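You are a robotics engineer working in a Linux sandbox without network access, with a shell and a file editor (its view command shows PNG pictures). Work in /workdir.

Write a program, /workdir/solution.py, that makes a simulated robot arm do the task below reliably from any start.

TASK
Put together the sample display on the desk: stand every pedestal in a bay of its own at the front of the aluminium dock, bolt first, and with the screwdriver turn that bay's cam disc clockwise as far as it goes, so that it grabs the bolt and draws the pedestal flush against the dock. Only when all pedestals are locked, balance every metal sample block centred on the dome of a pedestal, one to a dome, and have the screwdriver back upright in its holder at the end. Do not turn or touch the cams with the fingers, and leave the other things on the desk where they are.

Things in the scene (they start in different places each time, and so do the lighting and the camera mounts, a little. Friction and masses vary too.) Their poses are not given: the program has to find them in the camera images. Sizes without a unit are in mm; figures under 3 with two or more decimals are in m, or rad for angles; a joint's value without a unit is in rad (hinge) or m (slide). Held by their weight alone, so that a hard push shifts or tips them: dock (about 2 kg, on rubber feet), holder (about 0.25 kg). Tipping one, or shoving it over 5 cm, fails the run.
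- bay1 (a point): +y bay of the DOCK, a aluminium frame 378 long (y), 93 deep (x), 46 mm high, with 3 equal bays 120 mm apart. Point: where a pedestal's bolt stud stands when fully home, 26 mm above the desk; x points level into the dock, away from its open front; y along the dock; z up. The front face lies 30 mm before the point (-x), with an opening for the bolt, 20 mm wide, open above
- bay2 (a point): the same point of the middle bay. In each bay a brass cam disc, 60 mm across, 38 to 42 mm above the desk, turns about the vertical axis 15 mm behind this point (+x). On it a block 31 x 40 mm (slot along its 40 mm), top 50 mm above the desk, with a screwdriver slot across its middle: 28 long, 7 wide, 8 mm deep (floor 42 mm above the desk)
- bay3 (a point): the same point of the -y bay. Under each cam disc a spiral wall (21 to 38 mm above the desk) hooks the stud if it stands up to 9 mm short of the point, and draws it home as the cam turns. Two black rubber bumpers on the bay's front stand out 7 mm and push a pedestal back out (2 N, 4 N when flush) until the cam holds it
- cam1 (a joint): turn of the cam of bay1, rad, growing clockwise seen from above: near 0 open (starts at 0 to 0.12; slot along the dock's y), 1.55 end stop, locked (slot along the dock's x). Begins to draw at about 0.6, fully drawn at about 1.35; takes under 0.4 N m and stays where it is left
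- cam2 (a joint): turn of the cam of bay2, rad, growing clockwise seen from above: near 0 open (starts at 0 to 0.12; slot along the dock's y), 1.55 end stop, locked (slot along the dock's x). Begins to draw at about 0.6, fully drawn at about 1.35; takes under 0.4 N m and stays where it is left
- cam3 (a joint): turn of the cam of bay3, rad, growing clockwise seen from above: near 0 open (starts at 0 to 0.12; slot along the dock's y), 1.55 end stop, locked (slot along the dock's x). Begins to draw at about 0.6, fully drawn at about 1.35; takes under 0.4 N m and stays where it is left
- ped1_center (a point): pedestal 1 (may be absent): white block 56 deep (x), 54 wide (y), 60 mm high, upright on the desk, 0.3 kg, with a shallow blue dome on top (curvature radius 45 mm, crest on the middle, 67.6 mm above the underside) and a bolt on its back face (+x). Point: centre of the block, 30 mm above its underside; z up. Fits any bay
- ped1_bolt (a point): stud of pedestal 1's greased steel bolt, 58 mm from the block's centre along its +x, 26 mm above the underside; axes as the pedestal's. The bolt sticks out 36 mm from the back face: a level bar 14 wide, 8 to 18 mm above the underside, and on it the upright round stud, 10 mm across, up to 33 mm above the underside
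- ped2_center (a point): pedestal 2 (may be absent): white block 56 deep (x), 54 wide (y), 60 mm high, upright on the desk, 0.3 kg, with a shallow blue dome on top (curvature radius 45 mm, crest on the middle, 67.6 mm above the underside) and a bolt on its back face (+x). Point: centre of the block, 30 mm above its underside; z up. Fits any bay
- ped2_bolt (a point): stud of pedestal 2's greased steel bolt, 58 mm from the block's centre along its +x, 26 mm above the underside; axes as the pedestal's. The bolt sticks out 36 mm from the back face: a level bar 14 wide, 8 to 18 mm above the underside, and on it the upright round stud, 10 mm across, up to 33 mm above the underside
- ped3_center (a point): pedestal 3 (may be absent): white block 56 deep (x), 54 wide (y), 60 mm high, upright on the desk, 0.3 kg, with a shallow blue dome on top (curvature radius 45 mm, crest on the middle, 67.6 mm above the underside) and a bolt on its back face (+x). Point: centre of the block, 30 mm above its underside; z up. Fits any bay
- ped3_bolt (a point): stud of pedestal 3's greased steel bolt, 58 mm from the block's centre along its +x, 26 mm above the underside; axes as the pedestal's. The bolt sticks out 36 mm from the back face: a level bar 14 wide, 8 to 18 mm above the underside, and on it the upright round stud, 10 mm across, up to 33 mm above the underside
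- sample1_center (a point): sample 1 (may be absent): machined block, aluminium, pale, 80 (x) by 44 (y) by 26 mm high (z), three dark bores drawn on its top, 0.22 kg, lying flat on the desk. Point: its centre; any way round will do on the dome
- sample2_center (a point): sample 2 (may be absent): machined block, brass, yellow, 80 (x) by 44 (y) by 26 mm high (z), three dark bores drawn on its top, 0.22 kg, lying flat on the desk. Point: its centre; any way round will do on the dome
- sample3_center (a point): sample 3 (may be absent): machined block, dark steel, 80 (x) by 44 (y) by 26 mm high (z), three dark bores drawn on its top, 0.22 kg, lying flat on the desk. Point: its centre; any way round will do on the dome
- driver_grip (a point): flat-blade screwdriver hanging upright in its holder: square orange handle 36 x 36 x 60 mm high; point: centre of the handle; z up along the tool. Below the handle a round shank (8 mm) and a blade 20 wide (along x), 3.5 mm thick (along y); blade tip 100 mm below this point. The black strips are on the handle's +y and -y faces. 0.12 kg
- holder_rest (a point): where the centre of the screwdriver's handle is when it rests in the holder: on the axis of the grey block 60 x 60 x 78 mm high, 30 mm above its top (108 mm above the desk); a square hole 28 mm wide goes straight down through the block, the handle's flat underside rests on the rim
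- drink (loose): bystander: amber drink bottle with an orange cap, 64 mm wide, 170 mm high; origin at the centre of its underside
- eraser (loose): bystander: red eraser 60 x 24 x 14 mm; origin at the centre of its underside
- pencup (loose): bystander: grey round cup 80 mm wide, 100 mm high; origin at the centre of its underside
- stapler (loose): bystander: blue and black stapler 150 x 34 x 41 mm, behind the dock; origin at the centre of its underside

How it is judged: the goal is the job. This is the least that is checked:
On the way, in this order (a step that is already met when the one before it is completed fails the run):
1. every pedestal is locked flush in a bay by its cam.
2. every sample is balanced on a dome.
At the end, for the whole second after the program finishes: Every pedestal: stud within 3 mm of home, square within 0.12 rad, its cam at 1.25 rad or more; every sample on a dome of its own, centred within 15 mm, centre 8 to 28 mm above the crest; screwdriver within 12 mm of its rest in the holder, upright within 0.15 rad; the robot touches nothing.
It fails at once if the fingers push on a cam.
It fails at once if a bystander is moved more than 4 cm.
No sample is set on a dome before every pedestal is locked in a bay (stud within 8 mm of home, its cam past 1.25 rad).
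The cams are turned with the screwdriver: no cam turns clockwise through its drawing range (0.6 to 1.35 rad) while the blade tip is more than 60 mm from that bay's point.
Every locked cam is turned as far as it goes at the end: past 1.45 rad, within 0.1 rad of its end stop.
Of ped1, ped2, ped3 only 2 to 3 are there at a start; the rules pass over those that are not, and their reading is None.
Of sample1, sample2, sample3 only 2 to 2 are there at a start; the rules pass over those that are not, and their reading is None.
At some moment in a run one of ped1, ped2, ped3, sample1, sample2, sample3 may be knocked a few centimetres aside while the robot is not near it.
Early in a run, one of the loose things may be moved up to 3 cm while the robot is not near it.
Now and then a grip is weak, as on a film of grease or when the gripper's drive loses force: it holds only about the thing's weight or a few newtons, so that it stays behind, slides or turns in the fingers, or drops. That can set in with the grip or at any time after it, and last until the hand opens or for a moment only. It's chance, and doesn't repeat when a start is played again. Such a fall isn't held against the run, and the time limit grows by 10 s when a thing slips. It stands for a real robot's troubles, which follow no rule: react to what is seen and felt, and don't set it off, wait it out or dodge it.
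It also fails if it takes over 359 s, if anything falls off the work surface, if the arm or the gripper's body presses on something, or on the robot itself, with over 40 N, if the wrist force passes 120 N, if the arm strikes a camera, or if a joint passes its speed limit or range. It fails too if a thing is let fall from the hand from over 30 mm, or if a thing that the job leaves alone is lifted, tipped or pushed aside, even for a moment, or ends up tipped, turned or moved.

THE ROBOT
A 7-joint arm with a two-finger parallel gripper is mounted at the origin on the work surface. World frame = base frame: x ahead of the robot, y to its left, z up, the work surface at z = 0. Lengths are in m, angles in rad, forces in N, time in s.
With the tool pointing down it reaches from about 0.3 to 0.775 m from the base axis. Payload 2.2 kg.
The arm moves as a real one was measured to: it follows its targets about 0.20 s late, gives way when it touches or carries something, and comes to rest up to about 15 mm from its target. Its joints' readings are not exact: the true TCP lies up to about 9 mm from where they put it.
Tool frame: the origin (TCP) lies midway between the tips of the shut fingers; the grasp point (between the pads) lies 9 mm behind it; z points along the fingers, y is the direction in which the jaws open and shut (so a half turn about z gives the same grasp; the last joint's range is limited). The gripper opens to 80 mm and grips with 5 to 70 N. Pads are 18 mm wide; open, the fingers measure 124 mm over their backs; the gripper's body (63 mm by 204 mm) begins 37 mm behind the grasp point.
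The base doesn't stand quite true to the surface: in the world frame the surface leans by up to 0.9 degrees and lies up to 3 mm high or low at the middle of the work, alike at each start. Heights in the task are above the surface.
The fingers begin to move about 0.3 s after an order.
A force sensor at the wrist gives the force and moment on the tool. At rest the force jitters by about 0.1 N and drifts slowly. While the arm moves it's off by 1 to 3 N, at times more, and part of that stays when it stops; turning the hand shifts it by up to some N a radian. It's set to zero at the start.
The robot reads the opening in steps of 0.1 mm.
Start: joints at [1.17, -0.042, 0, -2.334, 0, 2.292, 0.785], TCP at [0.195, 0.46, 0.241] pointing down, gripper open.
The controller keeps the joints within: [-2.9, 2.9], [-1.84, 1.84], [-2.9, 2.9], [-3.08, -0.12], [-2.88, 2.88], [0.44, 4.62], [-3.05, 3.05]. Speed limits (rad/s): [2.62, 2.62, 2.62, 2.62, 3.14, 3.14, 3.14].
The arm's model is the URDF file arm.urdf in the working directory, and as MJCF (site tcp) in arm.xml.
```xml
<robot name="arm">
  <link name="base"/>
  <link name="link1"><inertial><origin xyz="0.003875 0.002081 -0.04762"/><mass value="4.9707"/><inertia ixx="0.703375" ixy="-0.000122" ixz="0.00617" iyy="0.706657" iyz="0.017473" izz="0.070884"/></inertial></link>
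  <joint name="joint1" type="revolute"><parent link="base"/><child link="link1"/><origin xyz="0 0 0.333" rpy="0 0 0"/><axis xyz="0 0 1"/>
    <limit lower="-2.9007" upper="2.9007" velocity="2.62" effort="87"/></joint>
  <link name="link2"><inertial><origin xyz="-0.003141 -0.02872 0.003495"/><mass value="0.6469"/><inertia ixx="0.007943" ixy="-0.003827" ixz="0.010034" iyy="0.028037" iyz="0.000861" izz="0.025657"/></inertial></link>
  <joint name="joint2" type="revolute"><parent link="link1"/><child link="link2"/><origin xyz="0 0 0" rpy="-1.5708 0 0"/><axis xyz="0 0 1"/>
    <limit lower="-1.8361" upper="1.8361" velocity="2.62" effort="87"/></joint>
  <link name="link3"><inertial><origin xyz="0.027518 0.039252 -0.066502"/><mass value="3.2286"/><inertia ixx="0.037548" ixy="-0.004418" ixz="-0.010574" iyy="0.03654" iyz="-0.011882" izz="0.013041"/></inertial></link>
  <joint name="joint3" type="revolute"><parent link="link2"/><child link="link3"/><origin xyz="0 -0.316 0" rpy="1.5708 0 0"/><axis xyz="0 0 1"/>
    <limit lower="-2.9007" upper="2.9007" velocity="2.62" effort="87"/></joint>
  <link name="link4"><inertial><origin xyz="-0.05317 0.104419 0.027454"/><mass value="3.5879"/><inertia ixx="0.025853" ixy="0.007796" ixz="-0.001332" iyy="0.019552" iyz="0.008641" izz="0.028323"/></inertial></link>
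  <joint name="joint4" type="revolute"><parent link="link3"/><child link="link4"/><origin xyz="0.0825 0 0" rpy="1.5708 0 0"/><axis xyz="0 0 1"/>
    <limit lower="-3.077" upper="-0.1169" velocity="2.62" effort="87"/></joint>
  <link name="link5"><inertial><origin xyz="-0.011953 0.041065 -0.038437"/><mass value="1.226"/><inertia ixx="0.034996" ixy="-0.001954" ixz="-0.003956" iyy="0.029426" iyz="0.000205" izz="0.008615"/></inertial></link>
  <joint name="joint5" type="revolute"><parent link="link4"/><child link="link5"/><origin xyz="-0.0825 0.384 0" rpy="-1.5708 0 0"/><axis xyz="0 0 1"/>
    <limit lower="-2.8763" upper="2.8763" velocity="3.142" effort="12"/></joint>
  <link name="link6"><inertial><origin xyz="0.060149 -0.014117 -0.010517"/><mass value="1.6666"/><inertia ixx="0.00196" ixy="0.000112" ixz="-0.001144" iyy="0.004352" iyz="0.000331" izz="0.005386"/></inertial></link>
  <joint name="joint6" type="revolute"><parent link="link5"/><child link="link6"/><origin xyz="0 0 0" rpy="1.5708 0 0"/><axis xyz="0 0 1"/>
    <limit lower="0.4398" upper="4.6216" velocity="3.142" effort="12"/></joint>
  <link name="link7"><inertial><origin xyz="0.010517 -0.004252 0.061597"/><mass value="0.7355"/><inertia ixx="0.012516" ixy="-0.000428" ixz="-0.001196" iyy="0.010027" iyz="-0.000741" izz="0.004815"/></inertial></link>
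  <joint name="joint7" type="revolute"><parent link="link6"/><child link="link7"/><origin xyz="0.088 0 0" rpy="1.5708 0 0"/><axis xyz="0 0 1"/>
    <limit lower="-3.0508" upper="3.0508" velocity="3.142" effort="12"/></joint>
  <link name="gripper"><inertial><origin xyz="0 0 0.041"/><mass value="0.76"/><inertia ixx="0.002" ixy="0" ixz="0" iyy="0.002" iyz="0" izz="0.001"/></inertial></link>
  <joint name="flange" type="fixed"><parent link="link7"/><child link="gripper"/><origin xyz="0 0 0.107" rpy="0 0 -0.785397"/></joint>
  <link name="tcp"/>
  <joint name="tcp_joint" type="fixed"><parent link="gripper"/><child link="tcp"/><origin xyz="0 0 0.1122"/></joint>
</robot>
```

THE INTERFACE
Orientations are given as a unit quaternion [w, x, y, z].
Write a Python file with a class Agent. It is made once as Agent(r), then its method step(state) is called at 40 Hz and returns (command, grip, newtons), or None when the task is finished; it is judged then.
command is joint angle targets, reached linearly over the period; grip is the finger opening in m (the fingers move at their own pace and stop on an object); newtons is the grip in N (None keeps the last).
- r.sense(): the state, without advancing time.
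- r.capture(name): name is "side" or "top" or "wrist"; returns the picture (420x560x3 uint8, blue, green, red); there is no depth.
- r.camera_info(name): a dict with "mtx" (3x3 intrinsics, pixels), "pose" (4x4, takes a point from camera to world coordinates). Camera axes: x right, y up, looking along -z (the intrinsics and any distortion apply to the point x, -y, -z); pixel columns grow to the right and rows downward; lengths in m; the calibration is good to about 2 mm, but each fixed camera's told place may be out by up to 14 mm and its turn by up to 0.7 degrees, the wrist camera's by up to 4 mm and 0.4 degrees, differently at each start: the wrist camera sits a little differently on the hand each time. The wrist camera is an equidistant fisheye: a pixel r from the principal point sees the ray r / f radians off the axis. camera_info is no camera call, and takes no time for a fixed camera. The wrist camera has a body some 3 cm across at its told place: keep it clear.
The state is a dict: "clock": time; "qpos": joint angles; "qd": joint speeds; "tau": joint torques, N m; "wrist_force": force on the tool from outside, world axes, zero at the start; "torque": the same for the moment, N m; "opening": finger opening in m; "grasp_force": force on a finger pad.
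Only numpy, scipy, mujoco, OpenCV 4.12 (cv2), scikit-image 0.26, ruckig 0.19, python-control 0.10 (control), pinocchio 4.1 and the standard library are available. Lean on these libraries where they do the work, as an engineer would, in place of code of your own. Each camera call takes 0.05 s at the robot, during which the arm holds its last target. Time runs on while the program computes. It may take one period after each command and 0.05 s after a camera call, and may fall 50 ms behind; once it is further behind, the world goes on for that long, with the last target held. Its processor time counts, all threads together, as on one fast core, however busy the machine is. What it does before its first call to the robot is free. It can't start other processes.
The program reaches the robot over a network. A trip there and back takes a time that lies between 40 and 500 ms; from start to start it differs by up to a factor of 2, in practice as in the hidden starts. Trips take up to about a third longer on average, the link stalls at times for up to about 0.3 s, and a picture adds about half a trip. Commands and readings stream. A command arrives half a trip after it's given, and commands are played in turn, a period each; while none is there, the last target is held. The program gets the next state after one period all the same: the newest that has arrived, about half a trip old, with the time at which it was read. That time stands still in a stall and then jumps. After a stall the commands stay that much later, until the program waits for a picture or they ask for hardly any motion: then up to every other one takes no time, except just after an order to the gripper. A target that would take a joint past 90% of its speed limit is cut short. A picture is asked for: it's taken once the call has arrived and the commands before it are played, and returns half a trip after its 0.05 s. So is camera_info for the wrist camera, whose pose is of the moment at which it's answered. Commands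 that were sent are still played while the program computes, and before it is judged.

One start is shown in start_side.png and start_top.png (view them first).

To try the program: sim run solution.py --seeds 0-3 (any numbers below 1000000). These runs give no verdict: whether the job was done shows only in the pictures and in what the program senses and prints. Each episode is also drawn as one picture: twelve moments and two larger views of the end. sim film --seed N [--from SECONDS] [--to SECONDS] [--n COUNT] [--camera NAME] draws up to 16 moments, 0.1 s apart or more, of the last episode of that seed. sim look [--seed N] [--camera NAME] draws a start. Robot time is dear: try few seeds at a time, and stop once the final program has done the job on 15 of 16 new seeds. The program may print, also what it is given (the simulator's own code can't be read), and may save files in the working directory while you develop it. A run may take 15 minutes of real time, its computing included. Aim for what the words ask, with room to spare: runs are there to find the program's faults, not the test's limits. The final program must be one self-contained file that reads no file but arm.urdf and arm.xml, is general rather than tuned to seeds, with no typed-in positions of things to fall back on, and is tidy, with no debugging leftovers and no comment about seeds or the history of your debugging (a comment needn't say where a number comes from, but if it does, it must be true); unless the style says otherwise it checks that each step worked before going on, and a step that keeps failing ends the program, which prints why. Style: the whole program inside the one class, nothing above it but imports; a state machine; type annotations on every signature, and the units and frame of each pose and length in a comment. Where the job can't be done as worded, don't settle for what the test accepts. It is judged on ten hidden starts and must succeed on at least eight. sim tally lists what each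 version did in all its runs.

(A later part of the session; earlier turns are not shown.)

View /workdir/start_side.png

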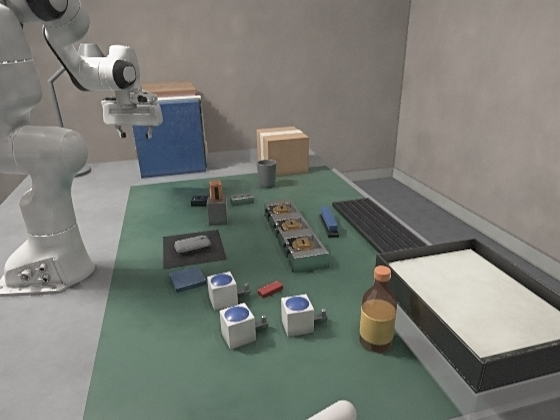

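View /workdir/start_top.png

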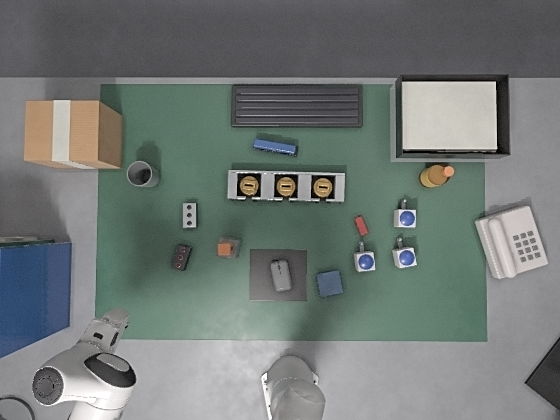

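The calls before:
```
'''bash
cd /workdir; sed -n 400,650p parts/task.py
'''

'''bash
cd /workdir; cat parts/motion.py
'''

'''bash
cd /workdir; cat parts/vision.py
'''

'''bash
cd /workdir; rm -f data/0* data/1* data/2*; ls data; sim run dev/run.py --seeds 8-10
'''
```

```text
        yield from self._rest()

    def _reachable(self, spot: np.ndarray) -> np.ndarray:
        """The spot with its yaw (rad) wrapped into the last joint's range."""
        middle = np.arctan2(spot[1], spot[0]) + np.pi / 4
        return np.r_[spot[:3], middle + self._wrap(spot[3] - middle)]

    def _dock_spot(self, point: Sequence[float]) -> np.ndarray:
        """Spot at a point (m, dock frame), with the hand square to the dock."""
        return np.r_[self._apply(self.dock, point), self._yaw(self.dock)]

    def _aim(self, point: Sequence[float], goal: np.ndarray) -> np.ndarray:
        """Spot that puts a point of the load (m, its frame) at `goal` (pose, world), heading along the goal's x."""
        hand = self._hand()
        turn = self._wrap(self._yaw(goal) - self._yaw(hand @ self.held.grip))
        yaw = self._yaw(hand) + turn
        tilted = self._kinematics(self._solve_joints(np.r_[self.spot[:3], yaw], 12))[0]
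        offset = tilted[:3, :3] @ self._apply(self.held.grip, point)
        return self._reachable(np.r_[goal[:3, 3] - offset, yaw])

    def _align(self, aim: Callable[[], np.ndarray], tolerance: float) -> Steps:
        """Bring the hand to the spot that `aim` gives, within `tolerance` (m)."""
        yield from self._move(aim(), 0.05)
        yield from self._settle(tolerance)
        self.log("align", self.dbg)  # DEV
        self._require(np.linalg.norm((self._spot_now() - aim())[:2]) < 0.002, "the arm does not settle on its target")

    def _touch_down(self, aim: Callable[[], np.ndarray], slow: float, slack: float, what: str,
                    speed: float = 0.010, force: float = 2.0) -> Steps:
        """Go down until the load meets something, which must be within `slack` (m) of the spot that `aim` gives.

        The last `slow` (m) are taken at `speed` (m/s), and the contact is felt at `force` (N).
        """
        expected = aim()
        above = np.r_[expected[:2], min(expected[2] + slow, self.spot[2]), expected[3]]
        touched = yield from self._move(above, 0.035, blend=0.2, until=lambda: self._push((0, 0, -1)) > force + 1.5)
        if not touched:
            touched = yield from self._move(expected - (0, 0, slack + 0.012, 0), speed,
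                                            until=lambda: self._push((0, 0, -1)) > force)
        self.log("touch", what, touched, (self.spot - expected) * 1e3, self._wrench())  # DEV
        if not touched or abs(self.spot[2] - expected[2]) > slack:  # a slip on the way down would explain it
            yield from self._rest()
            self._jump(self._spot_now())
            self._track_grip(self._wrist_view())
        miss = self.spot[2] - aim()[2]
        self._require(abs(miss) < slack, f"the {self.held.kind} missed {what} by {miss * 1000:.0f} mm")

    def _descend(self, spot: np.ndarray) -> Steps:
        """Take the empty hand down to a spot, stopping if the fingers meet anything."""
        bumped = yield from self._move(spot, 0.05, until=lambda: self._push((0, 0, -1)) > 6.0)
        self._require(not bumped, "the fingers met something on their way down")
        yield from self._settle(0.0012)

    def _set_fingers(self, opening: float) -> Steps:
        """Move the fingers towards an opening (m) and wait until they have stopped."""
        self.opening = opening
        yield from self._pause(0.3)
        self.robot.camera_info("wrist")
        recent: deque[float] = deque(maxlen=7)
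        for _ in range(100):
            yield
            recent.append(self.state["opening"])
            arrived = abs(recent[-1] - opening) < 0.002
            if arrived or (len(recent) == 7 and np.ptp(recent) < 0.0003 and self.state["grasp_force"] > 1.0):
                return

    def _locate(self, kind: str, guess: np.ndarray) -> Generator[None, None, np.ndarray]:
        """Bring the wrist camera straight above a thing that was last seen at `guess` (world); its pose (world)."""
        top = self._top_view()
        self._track_bystanders(top)
        if kind in self.loose:  # it may have been knocked aside since
            others = self.loose[kind] + self._placed(kind)
            found = [pose for pose in self._find(kind, top, self._area(guess, 0.10), self.dock[2, 3])
                     if all(self._apart(pose, other) > 0.04 for other in others)]
            guess = found[0] if found else guess
        self.opening, self.surveyed = 0.080, False
        for _ in range(3):
            yaw = self._yaw(guess)
            position = self._apply(self._pose(guess[:3, 3], yaw), (-0.062, 0.018, self.THINGS[kind].height + 0.100))
            spot = self._reachable(np.r_[position, yaw])
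            spot[2] = max(spot[2], self._safe_height([spot]))
            yield from self._travel(spot, 0.10)
            yield from self._settle(0.005)
            view = self._wrist_view()
            found = self._find(kind, view, self._area(guess, 0.075), guess[2, 3])
            self._require(bool(found), f"the {kind} is not where it was seen")
            pose, support = self._fit(view, self._outline(kind), min(found, key=lambda pose: self._apart(pose, guess)),
                                      (0.01, 0.01, 0.005, 0.003, 0.003, 0.1))
            self.log("locate", kind, self.show(guess), self.show(pose), support)  # DEV
            self._require(support > 0.45, f"the {kind} does not look as it should")
            shift, guess = self._apart(pose, guess), self._pose(pose[:3, 3], self._yaw(pose))
            if shift < 0.02:
                break
        if kind == "driver":
            self._track_holder(view, guess)
        return guess

    def _grasp(self, kind: str, pose: np.ndarray, spot: np.ndarray) -> Steps:
        """Look once more from above a grasp spot, then go down and close the fingers on the thing at `pose` (world)."""
        thing = self.THINGS[kind]
        place = np.linalg.inv(pose) @ self._spot_pose(spot)  # pose of the hand in the thing's frame
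        yield from self._travel(spot + (0, 0, 0.060, 0), 0.10)
        yield from self._settle(0.002)
        # The look from straight above has fixed x; this slanting one adds the height.
        pose, support = self._fit(self._wrist_view(), self._outline(kind), pose,
                                  (1.5e-4, 0.002, 0.004, 0.002, 0.002, 0.02), (9, 6, 3, 2))
        self.log("grasp", kind, self.show(pose), support, self.show(place))  # DEV
        self._require(support > 0.35, f"the {kind} has moved")
        hand = pose @ place
        spot = np.r_[hand[:3, 3], spot[3] + self._wrap(self._yaw(hand) - spot[3])]
        yield from self._move(spot + (0, 0, 0.045, 0), 0.08, blend=0.15)
        yield from self._descend(spot)
        # The jaws will centre and square the thing.
        grip = self._pose((np.linalg.inv(self._hand()) @ pose)[:3, 3] * (1, 0, 1))
        yield from self._close(kind, grip, self._spot_now())

    def _close(self, kind: str, grip: np.ndarray, taken_at: np.ndarray) -> Steps:
        """Close the fingers on a thing expected at `grip` (pose, hand frame), which came from the spot `taken_at`."""
        thing = self.THINGS[kind]
        self.newtons = thing.newtons
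        yield from self._set_fingers(0.0)
        self._require(abs(self.state["opening"] - thing.width) < 0.004,
                      f"the fingers closed to {self.state['opening'] * 1000:.0f} mm on the {kind}")
        view = self._wrist_view()
        pose, support = self._fit(self._unmasked(view), self.edges[thing.edges], view.hand @ grip,
                                  (2e-4, 0.001, 0.004, 0.002, 0.002, 0.005), (10, 6, 3, 2))
        self.log("closed", self.state["opening"], self.show(grip), self.show(np.linalg.inv(view.hand) @ pose), support)  # DEV
        grip = np.linalg.inv(view.hand) @ pose
        self.held = SimpleNamespace(**vars(thing), kind=kind, taken_at=taken_at, grip=grip, first_grip=grip,
                                    support=support, weak=False, askew=False)
        self._jump(self._spot_now())

    def _lift(self, height: float) -> Steps:
        """Raise the load by `height` (m) from its support; if it does not come along, grip it anew there."""
        base = self.spot + (0, 0, self.held.grip[2, 3] - self.held.first_grip[2, 3], 0)
        for _ in range(3):
            yield from self._move(self.spot + (0, 0, height, 0), 0.05)
            yield from self._rest()
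            self._watch()
            if not self._track_grip(self._wrist_view()) and self.state["grasp_force"] > self.held.newtons / 2:
                return
            yield from self._regrip(base)
        raise RuntimeError(f"the {self.held.kind} keeps sliding in the fingers")

    def _regrip(self, base: np.ndarray) -> Steps:
        """Stand the load on its support, ease the fingers, and grip it afresh from the spot `base`."""
        held = self.held
        print(f"{self.state['clock']:6.1f} s  gripping the {held.kind} anew")
        yield from self._move(base, 0.015, until=lambda: self._push((0, 0, -1)) > 3.0)
        yield from self._release(held.width + 0.003)
        yield from self._move(base, 0.02)
        yield from self._rest()
        yield from self._close(held.kind, held.first_grip, held.taken_at)

    def _release(self, opening: float | None = None) -> Steps:
        """Let go, opening to `opening` (m) or just clear of the load."""
        opening = self.held.width + 0.018 if opening is None else opening
        self.held = None
        yield from self._set_fingers(opening)
        self._jump(self._spot_now())

    # ------------------------------------------------------------------ clearance

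    def _obstacles(self) -> list[tuple[np.ndarray, Sequence[float], float]]:
        """What stands on the desk, as (pose in the world, box in that frame (m), rounding added to it (m))."""
        standing = [(self.dock, (-0.037, 0.063, -0.189, 0.189, 0, 0.050), 0.0),
                    (self.holder, (-0.030, 0.030, -0.030, 0.030, 0, 0.078), 0.0)]
        for name, radius, height in (("cap", 0.036, 0.170), ("cup", 0.044, 0.100)):
            if name in self.bystanders:
                standing.append((self.bystanders[name], (0, 0, 0, 0, 0, height), radius))
        poses = {kind: poses + self._placed(kind) for kind, poses in self.loose.items()}
        poses["driver"] = [] if self.driver is None else [self.driver]
        return standing + [(pose, box, 0.0) for kind in poses for pose in poses[kind] for box in self.THINGS[kind].boxes]

    def _finger_boxes(self, opening: float) -> list[tuple[float, ...]]:
        """Boxes (m, hand frame) round the fingers at an opening (m)."""
        inner = opening / 2
        return [(-0.011, 0.011, *sorted((side * inner, side * (inner + depth))), *height)
                for side in (1, -1) for depth, height in ((0.016, (0.0, 0.020)), (0.026, (0.020, 0.046)))]

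    def _hand_points(self, opening: float) -> np.ndarray:
        """Points (m, hand frame) on the hand at a finger opening (m), and on its load."""
        points = [self._box_points(box, 0.012) for box in (*self.HAND_BOXES, *self._finger_boxes(opening))]
        if self.held is not None:
            points += [self._apply(self.held.grip, self._box_points(box, 0.012)) for box in self.held.boxes]
        return np.vstack(points)

    def _gaps(self, points: np.ndarray) -> Iterator[tuple[np.ndarray, np.ndarray]]:
        """Per obstacle, how far (m) each point (m, world) is beside it, and how far above its top."""
        for pose, box, rounding in self._obstacles():
            local = self._apply(np.linalg.inv(pose), points)
            beside = np.maximum(np.maximum(np.array(box[0:4:2]) - local[:, :2], local[:, :2] - box[1:4:2]), 0)
            yield np.hypot(*beside.T) - rounding, local[:, 2] - box[5]

    def _clearance(self, points: np.ndarray) -> float:
        """Least distance (m) from points (m, world) to an obstacle."""
        return float(min(np.maximum(beside, above).min() for beside, above in self._gaps(points)))

    def _safe_height(self, spots: Sequence[np.ndarray]) -> float:
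        """Lowest TCP height (m, world) at which the hand and its load pass over the obstacles at these spots."""
        outline = self._hand_points(self.held.width if self.held else 0.080)
        points = np.vstack([self._apply(self._pose((spot[0], spot[1], 0), spot[3]), outline) for spot in spots])
        return float(max(np.max(0.012 - above[beside < 0.015], initial=0.0) for beside, above in self._gaps(points)))

    def _travel(self, goal: np.ndarray, least: float) -> Steps:
        """Go to a spot by rising, crossing at a safe height of at least `least` (m, world), and coming down."""
        way = np.linalg.norm((goal - self.spot) * (1, 1, 0, 0.1))
        if way > 0.006:
            height = max(least, self._safe_height(np.linspace(self.spot, goal, int(way / 0.025) + 2)))
            if self.spot[2] < height:
                yield from self._move(np.r_[self.spot[:2], height, self.spot[3]], 0.25, blend=0.15)
            over = np.r_[goal[:2], max(height, goal[2]), goal[3]]
            yield from self._move(over, 0.28 if self.held else 0.4, blend=0.1)
        bumped = yield from self._move(goal, 0.12, until=lambda: self._push((0, 0, -1)) > 9.0)
        self._require(not bumped, "the hand came down on something")

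    def _plan_grasp(self, kind: str, pose: np.ndarray) -> np.ndarray | None:
        """The grasp spot with the best room for the hand round a thing at `pose` (world), if any has enough.

        The hand may stand a little off the thing's middle: the closing jaws then draw the thing over.
        """
        thing = self.THINGS[kind]
        outline = self._hand_points(0.080)
        side = (0.080 - thing.width) / 2 - 0.004
        best, best_merit = None, -np.inf
        for turn, x, y in product((0.0, np.pi) if kind == "sample" else (0.0,), (0.0, 0.009, -0.009),
                                  np.linspace(-side, side, 5)):
            hand = pose @ self._pose((x, y, thing.height), turn)
            room = self._clearance(self._apply(hand, outline))
            merit = min(room, 0.015) - 0.3 * (abs(x) + abs(y)) - 0.001 * turn
            spot = self._reachable(np.r_[hand[:3, 3], self._yaw(hand)])
            in_range = abs(np.arctan2(spot[1], spot[0]) + np.pi / 4 - spot[3]) < 2.85
            if room > 0.004 and in_range and merit > best_merit:
                best, best_merit = spot, merit
        return best

    def _push_clear(self, pose: np.ndarray) -> Generator[None, None, np.ndarray]:
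        """Push a sample at `pose` (world) lengthwise with the shut fingers to where it can be grasped; its new pose."""
        thing = self.THINGS["sample"]
        outline, body = self._hand_points(0.0), self._box_points(thing.boxes[0], 0.012)
        for distance, way, turn in product(np.arange(0.03, 0.13, 0.02), (1, -1), (np.pi / 2, -np.pi / 2)):
            moved = pose @ self._pose((way * distance, 0, 0))
            start, end = (pose @ self._pose((way * x, 0, thing.height), turn) for x in (-0.066, distance - 0.053))
            swept = np.vstack([self._apply(start, outline), self._apply(end, outline), self._apply(moved, body)])
            if self._clearance(swept) > 0.006 and self._plan_grasp("sample", moved @ self._pose((-way * 0.01, 0, 0))) is not None:
                break
        else:
            raise RuntimeError("there is no room to grasp the sample, nor to push it clear")
        first = self._reachable(np.r_[start[:3, 3], self._yaw(start)])
        self.log("push", distance, way, turn)  # DEV
        self.opening = 0.0
```

```text
    # ------------------------------------------------------------------ arm

    def _kinematics(self, joints: np.ndarray) -> tuple[np.ndarray, np.ndarray]:
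        """Pose of the hand frame (world) and the TCP's Jacobian (world axes) at `joints` (rad)."""
        self.data.qpos[:] = joints
        mujoco.mj_kinematics(self.model, self.data)
        mujoco.mj_comPos(self.model, self.data)
        jacobian = np.zeros((6, 7))
        mujoco.mj_jacSite(self.model, self.data, jacobian[:3], jacobian[3:], 0)
        hand = self._pose(self.data.site_xpos[0])
        hand[:3, :3] = self.data.site_xmat[0].reshape(3, 3) * (1, -1, -1)
        return hand, jacobian

    def _hand(self) -> np.ndarray:
        """Pose of the hand frame (world) by the latest joint readings."""
        return self._kinematics(self.state["qpos"])[0]

    def _spot_pose(self, spot: Sequence[float]) -> np.ndarray:
        """Pose of the hand frame (world) at a spot."""
        return self._pose(spot[:3], spot[3])

    def _spot_now(self) -> np.ndarray:
        """The spot the hand is at by the latest joint readings."""
        hand = self._hand()
        return np.r_[hand[:3, 3], self.spot[3] + self._wrap(self._yaw(hand) - self.spot[3])]

    def _solve_joints(self, spot: np.ndarray, rounds: int = 3) -> np.ndarray:
        """Joints (rad) near the present reference that put the hand at a spot; joints 3 and 5 stay put."""
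        joints, goal = self.joints.copy(), self._spot_pose(spot)
        weight = np.array([1, 1, 1, 0.05, 0.05, 0.05])
        for _ in range(rounds):
            hand, jacobian = self._kinematics(joints)
            error = np.r_[goal[:3, 3] - hand[:3, 3], cv2.Rodrigues(goal[:3, :3] @ hand[:3, :3].T)[0].ravel()]
            joints[self.DRIVEN] += np.linalg.lstsq(weight[:, None] * jacobian[:, self.DRIVEN], weight * error)[0]
        return np.clip(joints, self.model.jnt_range[:, 0] + 0.05, self.model.jnt_range[:, 1] - 0.05)

    def _impedance(self, joints: np.ndarray) -> tuple[np.ndarray, np.ndarray, np.ndarray]:
        """The arm's joint stiffness (N m/rad), damping (N m s/rad) and the known steady torques (N m) it must give."""
        hand, jacobian = self._kinematics(joints)
        flange = jacobian.copy()
        flange[:3] += np.cross(jacobian[3:].T, self.FLANGE * hand[:3, 2]).T
        return (np.diag(self.JOINT_STIFFNESS) + flange.T @ np.diag(self.HAND_STIFFNESS) @ flange,
                np.diag(self.JOINT_DAMPING) + flange.T @ np.diag(self.HAND_DAMPING) @ flange,
                jacobian[:3].T @ (self.shove + (0, 0, 9.81 * self.held.mass if self.held else 0.0))
                + self.LEAN * np.sin(joints[0]))

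    def _servo(self) -> np.ndarray:
        """Joint targets (rad): the reference plus the lead that makes the soft arm supply what the motion takes."""
        joints = self._solve_joints(self.spot)
        speed = (joints - self.joints) / self.PERIOD
        self.heading = np.clip(self.heading + (joints - self.joints) / 0.0003, -1, 1)
        stiffness, damping, load = self._impedance(joints)
        mujoco.mj_crb(self.model, self.data)
        inertial = np.zeros(7)
        mujoco.mj_mulM(self.model, self.data, inertial, (speed - self.speed) / self.PERIOD)
        torque = inertial + damping @ speed + load + self.bias + self.friction * self.heading
        change = np.linalg.solve(stiffness, torque) - self.lead
        self.lead += change * min(1.0, 0.03 / (np.abs(change).max() + 1e-9))
        self.joints, self.speed = joints, speed
        return joints + self.lead

    def _jump(self, spot: np.ndarray) -> None:
        """Put the reference at rest at a spot, with the joints left to their friction."""
        self.spot = np.array(spot)
        self.joints = self._solve_joints(self.spot)
        self.speed, self.heading, self.slid = np.zeros(7), np.zeros(7), np.zeros(7)
        self.plan.current_position = self.spot
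        self.plan.current_velocity = self.plan.current_acceleration = np.zeros(len(spot))

    def _pause(self, seconds: float) -> Steps:
        """Hold the reference for a while."""
        for _ in range(round(seconds / self.PERIOD)):
            yield

    def _rest(self) -> Steps:
        """Wait until all commands are played and the arm stands still, then tare the wrist sensor."""
        yield from self._pause(0.1)
        self.robot.camera_info("wrist")
        recent: deque[dict[str, Any]] = deque(maxlen=5)
        for _ in range(80):
            yield
            if not recent or self.state["clock"] > recent[-1]["clock"]:
                recent.append(self.state)
            if len(recent) == 5 and np.ptp([s["qpos"] for s in recent], axis=0).max() < 0.0003:
                break
        self.tare = np.mean([np.r_[s["wrist_force"], s["torque"]] for s in recent], axis=0)

    def _move(self, goal: Sequence[float], speed: float, turn: float = 1.5, blend: float = 0.0,
              until: Callable[[], bool] | None = None) -> Generator[None, None, bool]:
        """Move straight to a spot at up to `speed` (m/s) and `turn` (rad/s); True if `until` stopped it.

        With `blend` (s) it hands over to the next move that long before the end.
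        """
        span = np.abs(np.subtract(goal, self.spot)[:3]) + 1e-9
        share = np.maximum(span / np.linalg.norm(span), 0.4)
        self.plan.target_position = list(goal)
        self.plan.max_velocity = np.r_[speed * share, turn]
        self.plan.max_acceleration = [0.7, 0.7, 0.7, 3.0]
        self.plan.max_jerk = [4.0, 4.0, 4.0, 15.0]
        output = OutputParameter(len(goal))
        self.planner.reset()
        while True:
            result = self.planner.update(self.plan, output)
            output.pass_to_input(self.plan)
            self.spot = np.array(output.new_position)
            yield
            if until is not None and until():
                self._jump(self._spot_now())
                return True
            self._watch()
            if result != Result.Working or output.trajectory.duration - output.time < blend:
                return False

    def _learn_friction(self, tolerance: float) -> None:
        """Kalman update of each joint's torque bias and friction from where the free arm came to rest.

        A joint that slid to a halt rests at the edge of its friction; one that stayed more than
        `tolerance` (m, at the TCP) behind its reference has not reached that edge yet.
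        """
        actual = np.array(self.state["qpos"])
        stiffness, _, load = self._impedance(actual)
        torque = stiffness @ (self.joints + self.lead - actual) - load
        travel = min(np.linalg.norm(self.spot[:3] - self.learned_at[:3]), 0.2)
        for j in self.DRIVEN:
            self.belief[j][0, 0] += (self.FRICTION[j] * (0.02 + 0.7 * travel)) ** 2
            slid = self.slid[j] != 0 and self.slid[j] * self.heading[j] >= 0
            way = self.slid[j] if slid else np.round(self.heading[j])
            surprise = torque[j] - self.bias[j] - way * self.friction[j]
            if not slid:
                if way * (self.joints[j] - actual[j]) * self.LEVER[j] < tolerance:
                    continue
                surprise = way * (max(way * surprise, 0.0) + 0.15 * self.friction[j])
                self.belief[j] += np.diag([0.06, 0.03]) ** 2 * self.FRICTION[j] ** 2
            gain = self.belief[j] @ (1, way)
            gain /= gain @ (1, way) + (0.02 * self.FRICTION[j]) ** 2
            self.bias[j] += gain[0] * surprise
            self.friction[j] = np.clip(self.friction[j] + gain[1] * surprise,
                                       0.7 * self.FRICTION[j], 1.4 * self.FRICTION[j])
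            self.belief[j] -= np.outer(gain, (1, way) @ self.belief[j])
        self.learned_at = self.spot

    def _settle(self, tolerance: float) -> Steps:
        """Bring the free hand within `tolerance` (m) of the reference, as far as a few nudges can."""
        for nudges_left in range(5, -1, -1):
            yield from self._rest()
            self._watch()
            self._learn_friction(0.0002)
            actual = np.array(self.state["qpos"])
            self.joints[[2, 4]] = np.clip(actual[[2, 4]], -0.015, 0.015)
            self._jump(self.spot)
            error = (self.spot - self._spot_now()) * (1, 1, 0.5, self.LEVER[6])
            self.dbg = np.round(error * 1e3, 1), 5 - nudges_left  # DEV
            if np.linalg.norm(error) < tolerance or not nudges_left:
                return
            off = (self.joints - actual) * self.LEVER
            self.heading = np.sign(off) * (np.abs(off) > 0.0002)
            yield from self._pause(0.15)
```

```text
    # ------------------------------------------------------------------ geometry

    @staticmethod
    def _pose(xyz: Sequence[float], yaw: float = 0.0) -> np.ndarray:
        """Upright 4x4 pose at xyz (m), turned by yaw (rad) about z, in the frame xyz is given in."""
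        pose = np.eye(4)
        pose[:2, :2] = [[np.cos(yaw), -np.sin(yaw)], [np.sin(yaw), np.cos(yaw)]]
        pose[:3, 3] = xyz
        return pose

    @staticmethod
    def _shift(delta: np.ndarray) -> np.ndarray:
        """4x4 transform from a translation (m) and a rotation vector (rad)."""
        pose = np.eye(4)
        pose[:3, :3] = cv2.Rodrigues(np.array(delta[3:6], float))[0]
        pose[:3, 3] = delta[:3]
        return pose

    @staticmethod
    def _apply(pose: np.ndarray, points: Sequence[float] | np.ndarray) -> np.ndarray:
        """Points (m) carried from a pose's own frame to the frame that the pose is given in."""
        return np.asarray(points) @ pose[:3, :3].T + pose[:3, 3]

    @staticmethod
    def _yaw(pose: np.ndarray) -> float:
        """Heading (rad) of a pose's x axis about z of the frame it is given in."""
        return float(np.arctan2(pose[1, 0], pose[0, 0]))

    @staticmethod
    def _wrap(angle: float, period: float = 2 * np.pi) -> float:
        """The angle (rad) brought within half a period of zero."""
        return float((angle + period / 2) % period - period / 2)

    # ------------------------------------------------------------------ edge models
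    # An edge model has one row per point, in the thing's frame: position (m, 0:3), tangent (3:6),
    # outward normal (6:9), colour weights that are higher inside than outside (9:12, zero for any
    # contrast) and height (m, 12) of the wall that falls from the edge (negative: into a hole).

    @staticmethod
    def _line(start: Sequence[float], end: Sequence[float], normal: Sequence[float],
              colour: Sequence[float], wall: float = 0.0, pitch: float = 0.003) -> np.ndarray:
        """Edge points, `pitch` (m) apart, between two points (m, thing's frame)."""
        span = np.subtract(end, start)
        length = np.linalg.norm(span)
        count = max(int(length / pitch), 2)
        points = start + np.outer((np.arange(count) + 0.5) / count, span)
        return np.c_[points, np.tile(np.r_[span / length, normal, colour, wall], (count, 1))]

    @classmethod
    def _rectangle(cls, centre: Sequence[float], size: Sequence[float], colour: Sequence[float],
                   wall: float, corner: float = 0.001, pitch: float = 0.003) -> np.ndarray:
        """Edge points of a level rectangle (m, thing's frame), leaving `corner` (m) out at each end."""
        half = np.r_[size, 0.0] / 2
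        sides = []
        for normal in np.array([[1.0, 0, 0], [0, 1, 0], [-1, 0, 0], [0, -1, 0]]):
            along = np.cross([0, 0, 1], normal) * (half - corner)
            middle = centre + normal * half
            sides.append(cls._line(middle - along, middle + along, normal, colour, wall, pitch))
        return np.vstack(sides)

    @staticmethod
    def _circle(centre: Sequence[float], radius: float, colour: Sequence[float], wall: float,
                count: int) -> np.ndarray:
        """Edge points of a level circle (m, thing's frame)."""
        angle = np.linspace(0, 2 * np.pi, count, endpoint=False)
        normal = np.c_[np.cos(angle), np.sin(angle), np.zeros(count)]
        return np.c_[centre + radius * normal, np.cross([0, 0, 1], normal), normal,
                     np.tile(np.r_[colour, wall], (count, 1))]

    def _edge_models(self) -> dict[str, np.ndarray]:
        """The edge models (m, thing's frame); rounded edges show a little inside the nominal sizes."""
        line, rectangle, circle = self._line, self._rectangle, self._circle
        any_, light, dark = (0, 0, 0), (0.33, 0.33, 0.33), (-0.33, -0.33, -0.33)
        blue, warm, brassless = (0.7, 0, -0.7), (-0.7, 0, 0.7), (0, -0.5, -0.5)
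        model = {"disc": circle((0, 0, 0.042), 0.030, warm, 0.004, 40),
                 "slot": rectangle((0, 0, 0.050), (0.007, 0.028), brassless, 0.0, 0.001, 0.0015),
                 "dome": circle((0, 0, 0.060), 0.0245, blue, 0.0, 40),
                 "block": rectangle((0, 0, 0.060), (0.0548, 0.053), light, 0.060, 0.004),
                 "handle": rectangle((0, 0, 0.138), (0.035, 0.035), warm, 0.060, 0.004, 0.002),
                 "holder": rectangle((0, 0, 0.078), (0.060, 0.060), any_, 0.078, 0.003),
                 "slab": rectangle((0, 0, 0.026), (0.079, 0.043), any_, 0.026, 0.002),
                 "cap": circle((0, 0, 0.170), 0.015, warm, 0.0, 20),
                 "cup": circle((0, 0, 0.100), 0.038, any_, 0.0, 40)}
        model["bolt"] = np.vstack(
            [circle((0.058, 0, 0.033), 0.0045, any_, 0.0, 16)]
            + [line((0.034, s * 0.007, 0.018), (0.052, s * 0.007, 0.018), (0, s, 0), any_, 0.010, 0.0015)
               for s in (1, -1)])
        model["top"] = np.vstack([model["dome"], model["block"]])
        model["pedestal"] = np.vstack([model["top"], model["bolt"]])
        model["sample"] = np.vstack(
            [model["slab"]] + [circle((x, 0, 0.026), 0.008, any_, 0.0, 20) for x in (-0.0264, 0, 0.0264)])
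        model["sample on mat"] = np.vstack([model["sample"], rectangle((0, 0, 0.026), (0.080, 0.044), (0, -2, 2), 0.0)])
        rim = circle((0, 0, 0.060), 0.0247, blue, 0.0, 90)
        model["held pedestal"] = np.vstack(
            [model["bolt"][::2], rim[rim[:, 0] > 0.006], circle((0.058, 0, 0.033), 0.0047, any_, 0.0, 16),
             line((0.0648, -0.006, 0.018), (0.0648, 0.006, 0.018), (1, 0, 0), any_, 0.0, 0.001),
             line((0.0278, -0.024, 0.0005), (0.0278, -0.010, 0.0005), (1, 0, -1), any_, 0.0, 0.002),
             line((0.0278, 0.012, 0.0005), (0.0278, 0.024, 0.0005), (1, 0, -1), any_, 0.0, 0.002)]
            + [line((0.0272, s * 0.027, 0.004), (0.0272, s * 0.027, 0.056), (0, s, 0), any_, 0.0, 0.006) for s in (1, -1)])
        model["held handle"] = np.vstack(
            [line((0.0177, -0.014, 0.079), (0.0177, 0.014, 0.079), (1, 0, -1), any_, 0.0, 0.0015),
             line((0.007, 0.0177, 0.137), (0.015, 0.0177, 0.137), (0, 1, 1), any_, 0.0, 0.0006),
             line((0.0168, 0.0178, 0.084), (0.0168, 0.0178, 0.134), (0, 1, 0), any_, 0.0, 0.004),
             line((0.0160, -0.018, 0.084), (0.0160, -0.018, 0.134), (0, -1, 0), any_, 0.0, 0.006)])
        model["held driver"] = np.vstack(
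            [line((0.010, s * 0.00175, 0.009), (0.010, s * 0.00175, 0.025), (0, s, 0), any_, 0.0, 0.001) for s in (1, -1)]
            + [line((0.0, s * 0.004, 0.030), (0.0, s * 0.004, 0.046), (0, s, 0), any_, 0.0, 0.002) for s in (1, -1)]
            + [model["held handle"]])
        dock = []
        for y in self.BAY_Y:
            dock.append(circle((self.CAM_X, y, 0.042), 0.030, warm, 0.004, 40))
            for s in (1, -1):
                dock += [line((-0.018, y + s * 0.039, 0.046), (0.051, y + s * 0.039, 0.046),
                              (0, -s, 0), light, 0.046, 0.005),
                         line((-0.022, y + s * 0.012, 0.046), (-0.022, y + s * 0.038, 0.046),
                              (1, 0, 0), light, 0.046, 0.004),
                         line((-0.029, y + s * 0.010, 0.046), (-0.023, y + s * 0.010, 0.046),
                              (0, -s, 0), light, 0.046, 0.002),
                         line((-0.030, y + s * 0.012, 0.046), (-0.030, y + s * 0.058, 0.046),
                              (-1, 0, 0), light, 0.046, 0.005)]
        model["dock"] = np.vstack(dock)
        return model

    # ------------------------------------------------------------------ perception

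    @staticmethod
    def _project(view: SimpleNamespace, points: np.ndarray) -> np.ndarray:
        """Pixels (column, row) of points (m, camera frame)."""
        flat, depth = points[..., :2] * (1, -1), -points[..., 2:]
        if view.fisheye:
            radius = np.linalg.norm(flat, axis=-1, keepdims=True) + 1e-12
            flat = flat * np.arctan2(radius, depth) / radius
        else:
            flat = flat / depth
        return flat * np.diag(view.mtx)[:2] + view.mtx[:2, 2]

    def _pixels(self, view: SimpleNamespace, pose: np.ndarray, points: np.ndarray) -> np.ndarray:
        """Pixels of points (m) given in the frame `pose` (world)."""
        return self._project(view, self._apply(np.linalg.inv(view.pose) @ pose, points))

    @staticmethod
    def _read(image: np.ndarray, pixels: np.ndarray) -> np.ndarray:
        """The image's values at a grid of pixels, zero outside it."""
        return cv2.remap(image, pixels.astype(np.float32), None, cv2.INTER_LINEAR)

    def _hide(self, view: SimpleNamespace, pose: np.ndarray, boxes: Sequence[Sequence[float]]) -> SimpleNamespace:
        """The view without what the boxes (m, in the frame `pose`, world) cover."""
        clear = view.clear.copy()
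        for box in boxes:
            outline = self._pixels(view, pose, self._box_points(box, 0.01))
            cv2.fillConvexPoly(clear, cv2.convexHull(np.round(outline).astype(np.int32)), 0.0)
        return SimpleNamespace(**{**vars(view), "clear": clear})

    @staticmethod
    def _box_points(box: Sequence[float], pitch: float) -> np.ndarray:
        """Points at most `pitch` (m) apart on a box (x0, x1, y0, y1, z0, z1 in m), in the box's frame."""
        low, high = np.reshape(box, (3, 2)).T
        axes = [np.linspace(a, b, int(np.ceil((b - a) / pitch)) + 1) for a, b in zip(low, high)]
        grid = np.stack(np.meshgrid(*axes), -1).reshape(-1, 3)
        return grid[((grid == low) | (grid == high)).any(axis=1)]

    def _search(self, view: SimpleNamespace, edges: np.ndarray, area: Sequence[float], floor: float,
                yaws: Sequence[float], spacing: float, least: float) -> list[np.ndarray]:
        """Poses (world) where a flat edge model matches with a score (0 to 1) over `least`, best first.

        `area` is (x0, x1, y0, y1) and `floor` the height the thing stands on (m, world);
        matches lie at least `spacing` (m) apart.
        """
        cell = 0.00125 if view.fisheye else 0.002
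        reach = int(np.linalg.norm(edges[:, :2], axis=1).max() / cell) + 2
        xs, ys = (np.arange(a - reach * cell, b + reach * cell, cell) for a, b in np.reshape(area, (2, 2)))
        grid = np.stack(np.meshgrid(xs, ys, [floor + edges[:, 2].mean()], indexing="ij"), -1)[:, :, 0]
        pixels = self._pixels(view, np.eye(4), grid)
        plan = cv2.GaussianBlur(self._read(view.image, pixels), (0, 0), 0.9 if view.fisheye else 0.5)
        seen = cv2.erode(self._read(view.clear, pixels), np.ones((5, 5)))
        gx, gy = (cv2.Sobel(plan, -1, *order) / 8 for order in ((0, 1), (1, 0)))
        fields = []
        for colour in np.unique(edges[:, 9:12], axis=0):
            if colour.any():
                u, v = gx @ -colour.astype(np.float32), gy @ -colour.astype(np.float32)
                scale = seen / np.sqrt(u * u + v * v + 16)
            else:  # contrast of either sign: directions are compared by their doubled angle
                u, v = (gx * gx - gy * gy).mean(2), 2 * (gx * gy).mean(2)
                scale = seen / ((gx * gx + gy * gy).mean(2) + 9)
            fields.append((edges[(edges[:, 9:12] == colour).all(1)], 1 if colour.any() else 2, u * scale, v * scale))
        scores = np.zeros((len(yaws),) + seen.shape, np.float32)
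        for score, yaw in zip(scores, yaws):
            for part, fold, u, v in fields:
                at = np.round(self._apply(self._pose((0, 0, 0), yaw), part[:, :3]) / cell).astype(int) + reach
                facing = fold * (np.arctan2(part[:, 7], part[:, 6]) + yaw)
                for field, weight in ((u, np.cos(facing)), (v, np.sin(facing))):
                    kernel = np.zeros((2 * reach + 1,) * 2, np.float32)
                    np.add.at(kernel, (at[:, 0], at[:, 1]), weight / len(edges))
                    score += cv2.filter2D(field, -1, kernel, borderType=cv2.BORDER_CONSTANT)
        best = scores.max(0)
        peaks = peak_local_max(best, max(int(spacing / cell), 1), least, exclude_border=reach, p_norm=2,
                               footprint=np.ones((5, 5)))
        self.dbg = [round(float(best[i, j]), 2) for i, j in peaks]  # DEV
        return [self._pose((xs[i], ys[j], floor), yaws[scores[:, i, j].argmax()]) for i, j in peaks]

    def _find_edges(self, view: SimpleNamespace, to_camera: np.ndarray, edges: np.ndarray,
                    window: float) -> SimpleNamespace:
        """Look across each visible model edge, `window` pixels to either side, for the picture's edge.

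        `to_camera` takes the model (m) to the camera frame. Gives the model points (m), the pixels
        found for them, the edge normals in the picture, whether there was an edge at all, and how
        far off it was. Window and offsets are scaled for things very near the camera.
        """
        def pixels(offset: np.ndarray | float) -> np.ndarray:
            return self._project(view, self._apply(to_camera, edges[:, :3] + offset))

        at = pixels(0.0)
        tangent = pixels(1e-4 * edges[:, 3:6]) - at
        normal = tangent[:, ::-1] * (1, -1) / np.linalg.norm(tangent, axis=1, keepdims=True)
        normal *= np.sign(((pixels(1e-4 * edges[:, 6:9]) - at) * normal).sum(1, keepdims=True))
        wall = ((pixels(np.outer(edges[:, 12], (0, 0, -1))) - at) * normal).sum(1)
        zoom = np.clip(0.17 / np.linalg.norm(self._apply(to_camera, edges[:, :3]), axis=1).mean(), 1.0, 2.0)
        window = round(2 * window * zoom) / 2
        steps = np.arange(-window - 1, window + 1.25, 0.5)
        across = at[:, None] + normal[:, None] * steps[:, None]
        sideways = normal[:, None, ::-1] * (1, -1)
        profile = sum(self._read(view.image, across + k * sideways) for k in (-1, 0, 1)) / 3
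        slope = profile[:, :-2] - profile[:, 2:]
        signed = edges[:, 9:12].any(1) & (wall < 4)
        strength = np.where(signed[:, None], np.einsum("nsc,nc->ns", slope, edges[:, 9:12]),
                            np.linalg.norm(slope, axis=2) / np.sqrt(3))
        before, middle, after = strength[:, :-2], strength[:, 1:-1], strength[:, 2:]
        peaks = (middle >= before) & (middle > after) & (middle > 4)
        merit = peaks * np.sqrt(np.abs(middle)) * np.exp(-0.5 * (steps[2:-2] / window) ** 2)
        pick = (np.arange(len(edges)), merit.argmax(1))
        bend = np.minimum(before[pick] - 2 * middle[pick] + after[pick], -1e-6)
        offset = steps[2:-2][pick[1]] + 0.5 * np.clip(0.5 * (before[pick] - after[pick]) / bend, -1, 1)
        offset -= 0.25 * np.tanh(slope[:, 1:-1].mean(2)[pick] / 10)  # blur lets the brighter side spread
        # A wall seen as a sliver blurs into its edge, which then can't be measured.
        use = (self._read(view.clear, across).min(1) > 0.99) & ((wall < 0.8) | (wall >= 4))
        return SimpleNamespace(points=edges[use, :3], pixels=(at + normal * offset[:, None])[use],
                               normals=normal[use], found=peaks[pick][use], offsets=offset[use] / zoom)

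    def _support(self, view: SimpleNamespace, pose: np.ndarray, edges: np.ndarray) -> float:
        """Share of the visible edges of a model at `pose` (world) that the picture bears out."""
        hits = self._find_edges(view, np.linalg.inv(view.pose) @ pose, edges, 2.0)
        return float((hits.found & (np.abs(hits.offsets) < 1.2)).sum() / max(len(hits.found), len(edges) / 5))

    def _adjust(self, views: Sequence[SimpleNamespace], edges: np.ndarray,
                place: Callable[[np.ndarray, SimpleNamespace], np.ndarray], spread: Sequence[float],
                windows: Sequence[float]) -> np.ndarray:
        """Parameters (m, rad) that lay an edge model on the pictures, with a zero-mean prior of `spread`.

        `place(parameters, view)` takes the model to the view's camera frame; `windows` are the
        search half-widths (pixels) of the successive rounds.
        """
        spread = np.asarray(spread)
        scaled = np.zeros(len(spread))
        for window in windows:
            hits = [self._find_edges(view, place(scaled * spread, view), edges, window) for view in views]
            weight = np.concatenate([hit.found for hit in hits]).astype(float)

            def misses(x: np.ndarray) -> np.ndarray:
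                return np.concatenate([
                    ((self._project(view, self._apply(place(x * spread, view), hit.points)) - hit.pixels)
                     * hit.normals).sum(1) for view, hit in zip(views, hits)])

            for scale in (window / 2, window / 4):
                robust = weight / np.sqrt(1 + (misses(scaled) / scale) ** 2)
                scaled = least_squares(lambda x: np.r_[robust * misses(x), x], scaled, method="lm",
                                       xtol=1e-3, ftol=1e-3).x
        return scaled * spread

    def _fit(self, view: SimpleNamespace, edges: np.ndarray, guess: np.ndarray, spread: Sequence[float],
             windows: Sequence[float] = (6, 4, 2.5, 2)) -> tuple[np.ndarray, float]:
        """Pose (world) of an edge model near `guess`, and its support; `spread` (m, rad) is in the model's frame."""
        to_camera = np.linalg.inv(view.pose) @ guess
        pose = guess @ self._shift(self._adjust([view], edges, lambda x, _: to_camera @ self._shift(x), spread, windows))
        return pose, self._support(view, pose, edges)
```

```text
p1.pkl
seed 8: ran (175.92 s, 7.32 s of it while the program computed)
  peaks (forces smoothed over 0.04 s; joint_speed as a share of its limit): {'wrist_N': 5.41, 'joint_speed': 0.67}
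  printed:
    tag 080830_439
      20.2 s  the pedestal has slipped in the fingers
      20.2 s  gripping the pedestal anew
     173.7 s  done
seed 9: ran (237.99 s, 12.72 s of it while the program computed)
  peaks (forces smoothed over 0.04 s; joint_speed as a share of its limit): {'wrist_N': 6.16, 'joint_speed': 0.66}
  printed:
    tag 080830_435
      68.2 s  the pedestal has slipped in the fingers
      68.2 s  gripping the pedestal anew
     157.3 s  fetch pedestal failed: no open bay is left
     158.1 s  recover
     159.5 s  survey
     235.4 s  done
seed 10: ran (180.84 s, 7.18 s of it while the program computed)
  peaks (forces smoothed over 0.04 s; joint_speed as a share of its limit): {'wrist_N': 6.31, 'joint_speed': 0.67}
  printed:
    tag 080830_437
     178.6 s  done
seed 8 drawn, picture: /workdir/pics/film_15_8.png
seed 9 drawn, picture: /workdir/pics/film_15_9.png
seed 10 drawn, picture: /workdir/pics/film_15_10.png
3 run
```

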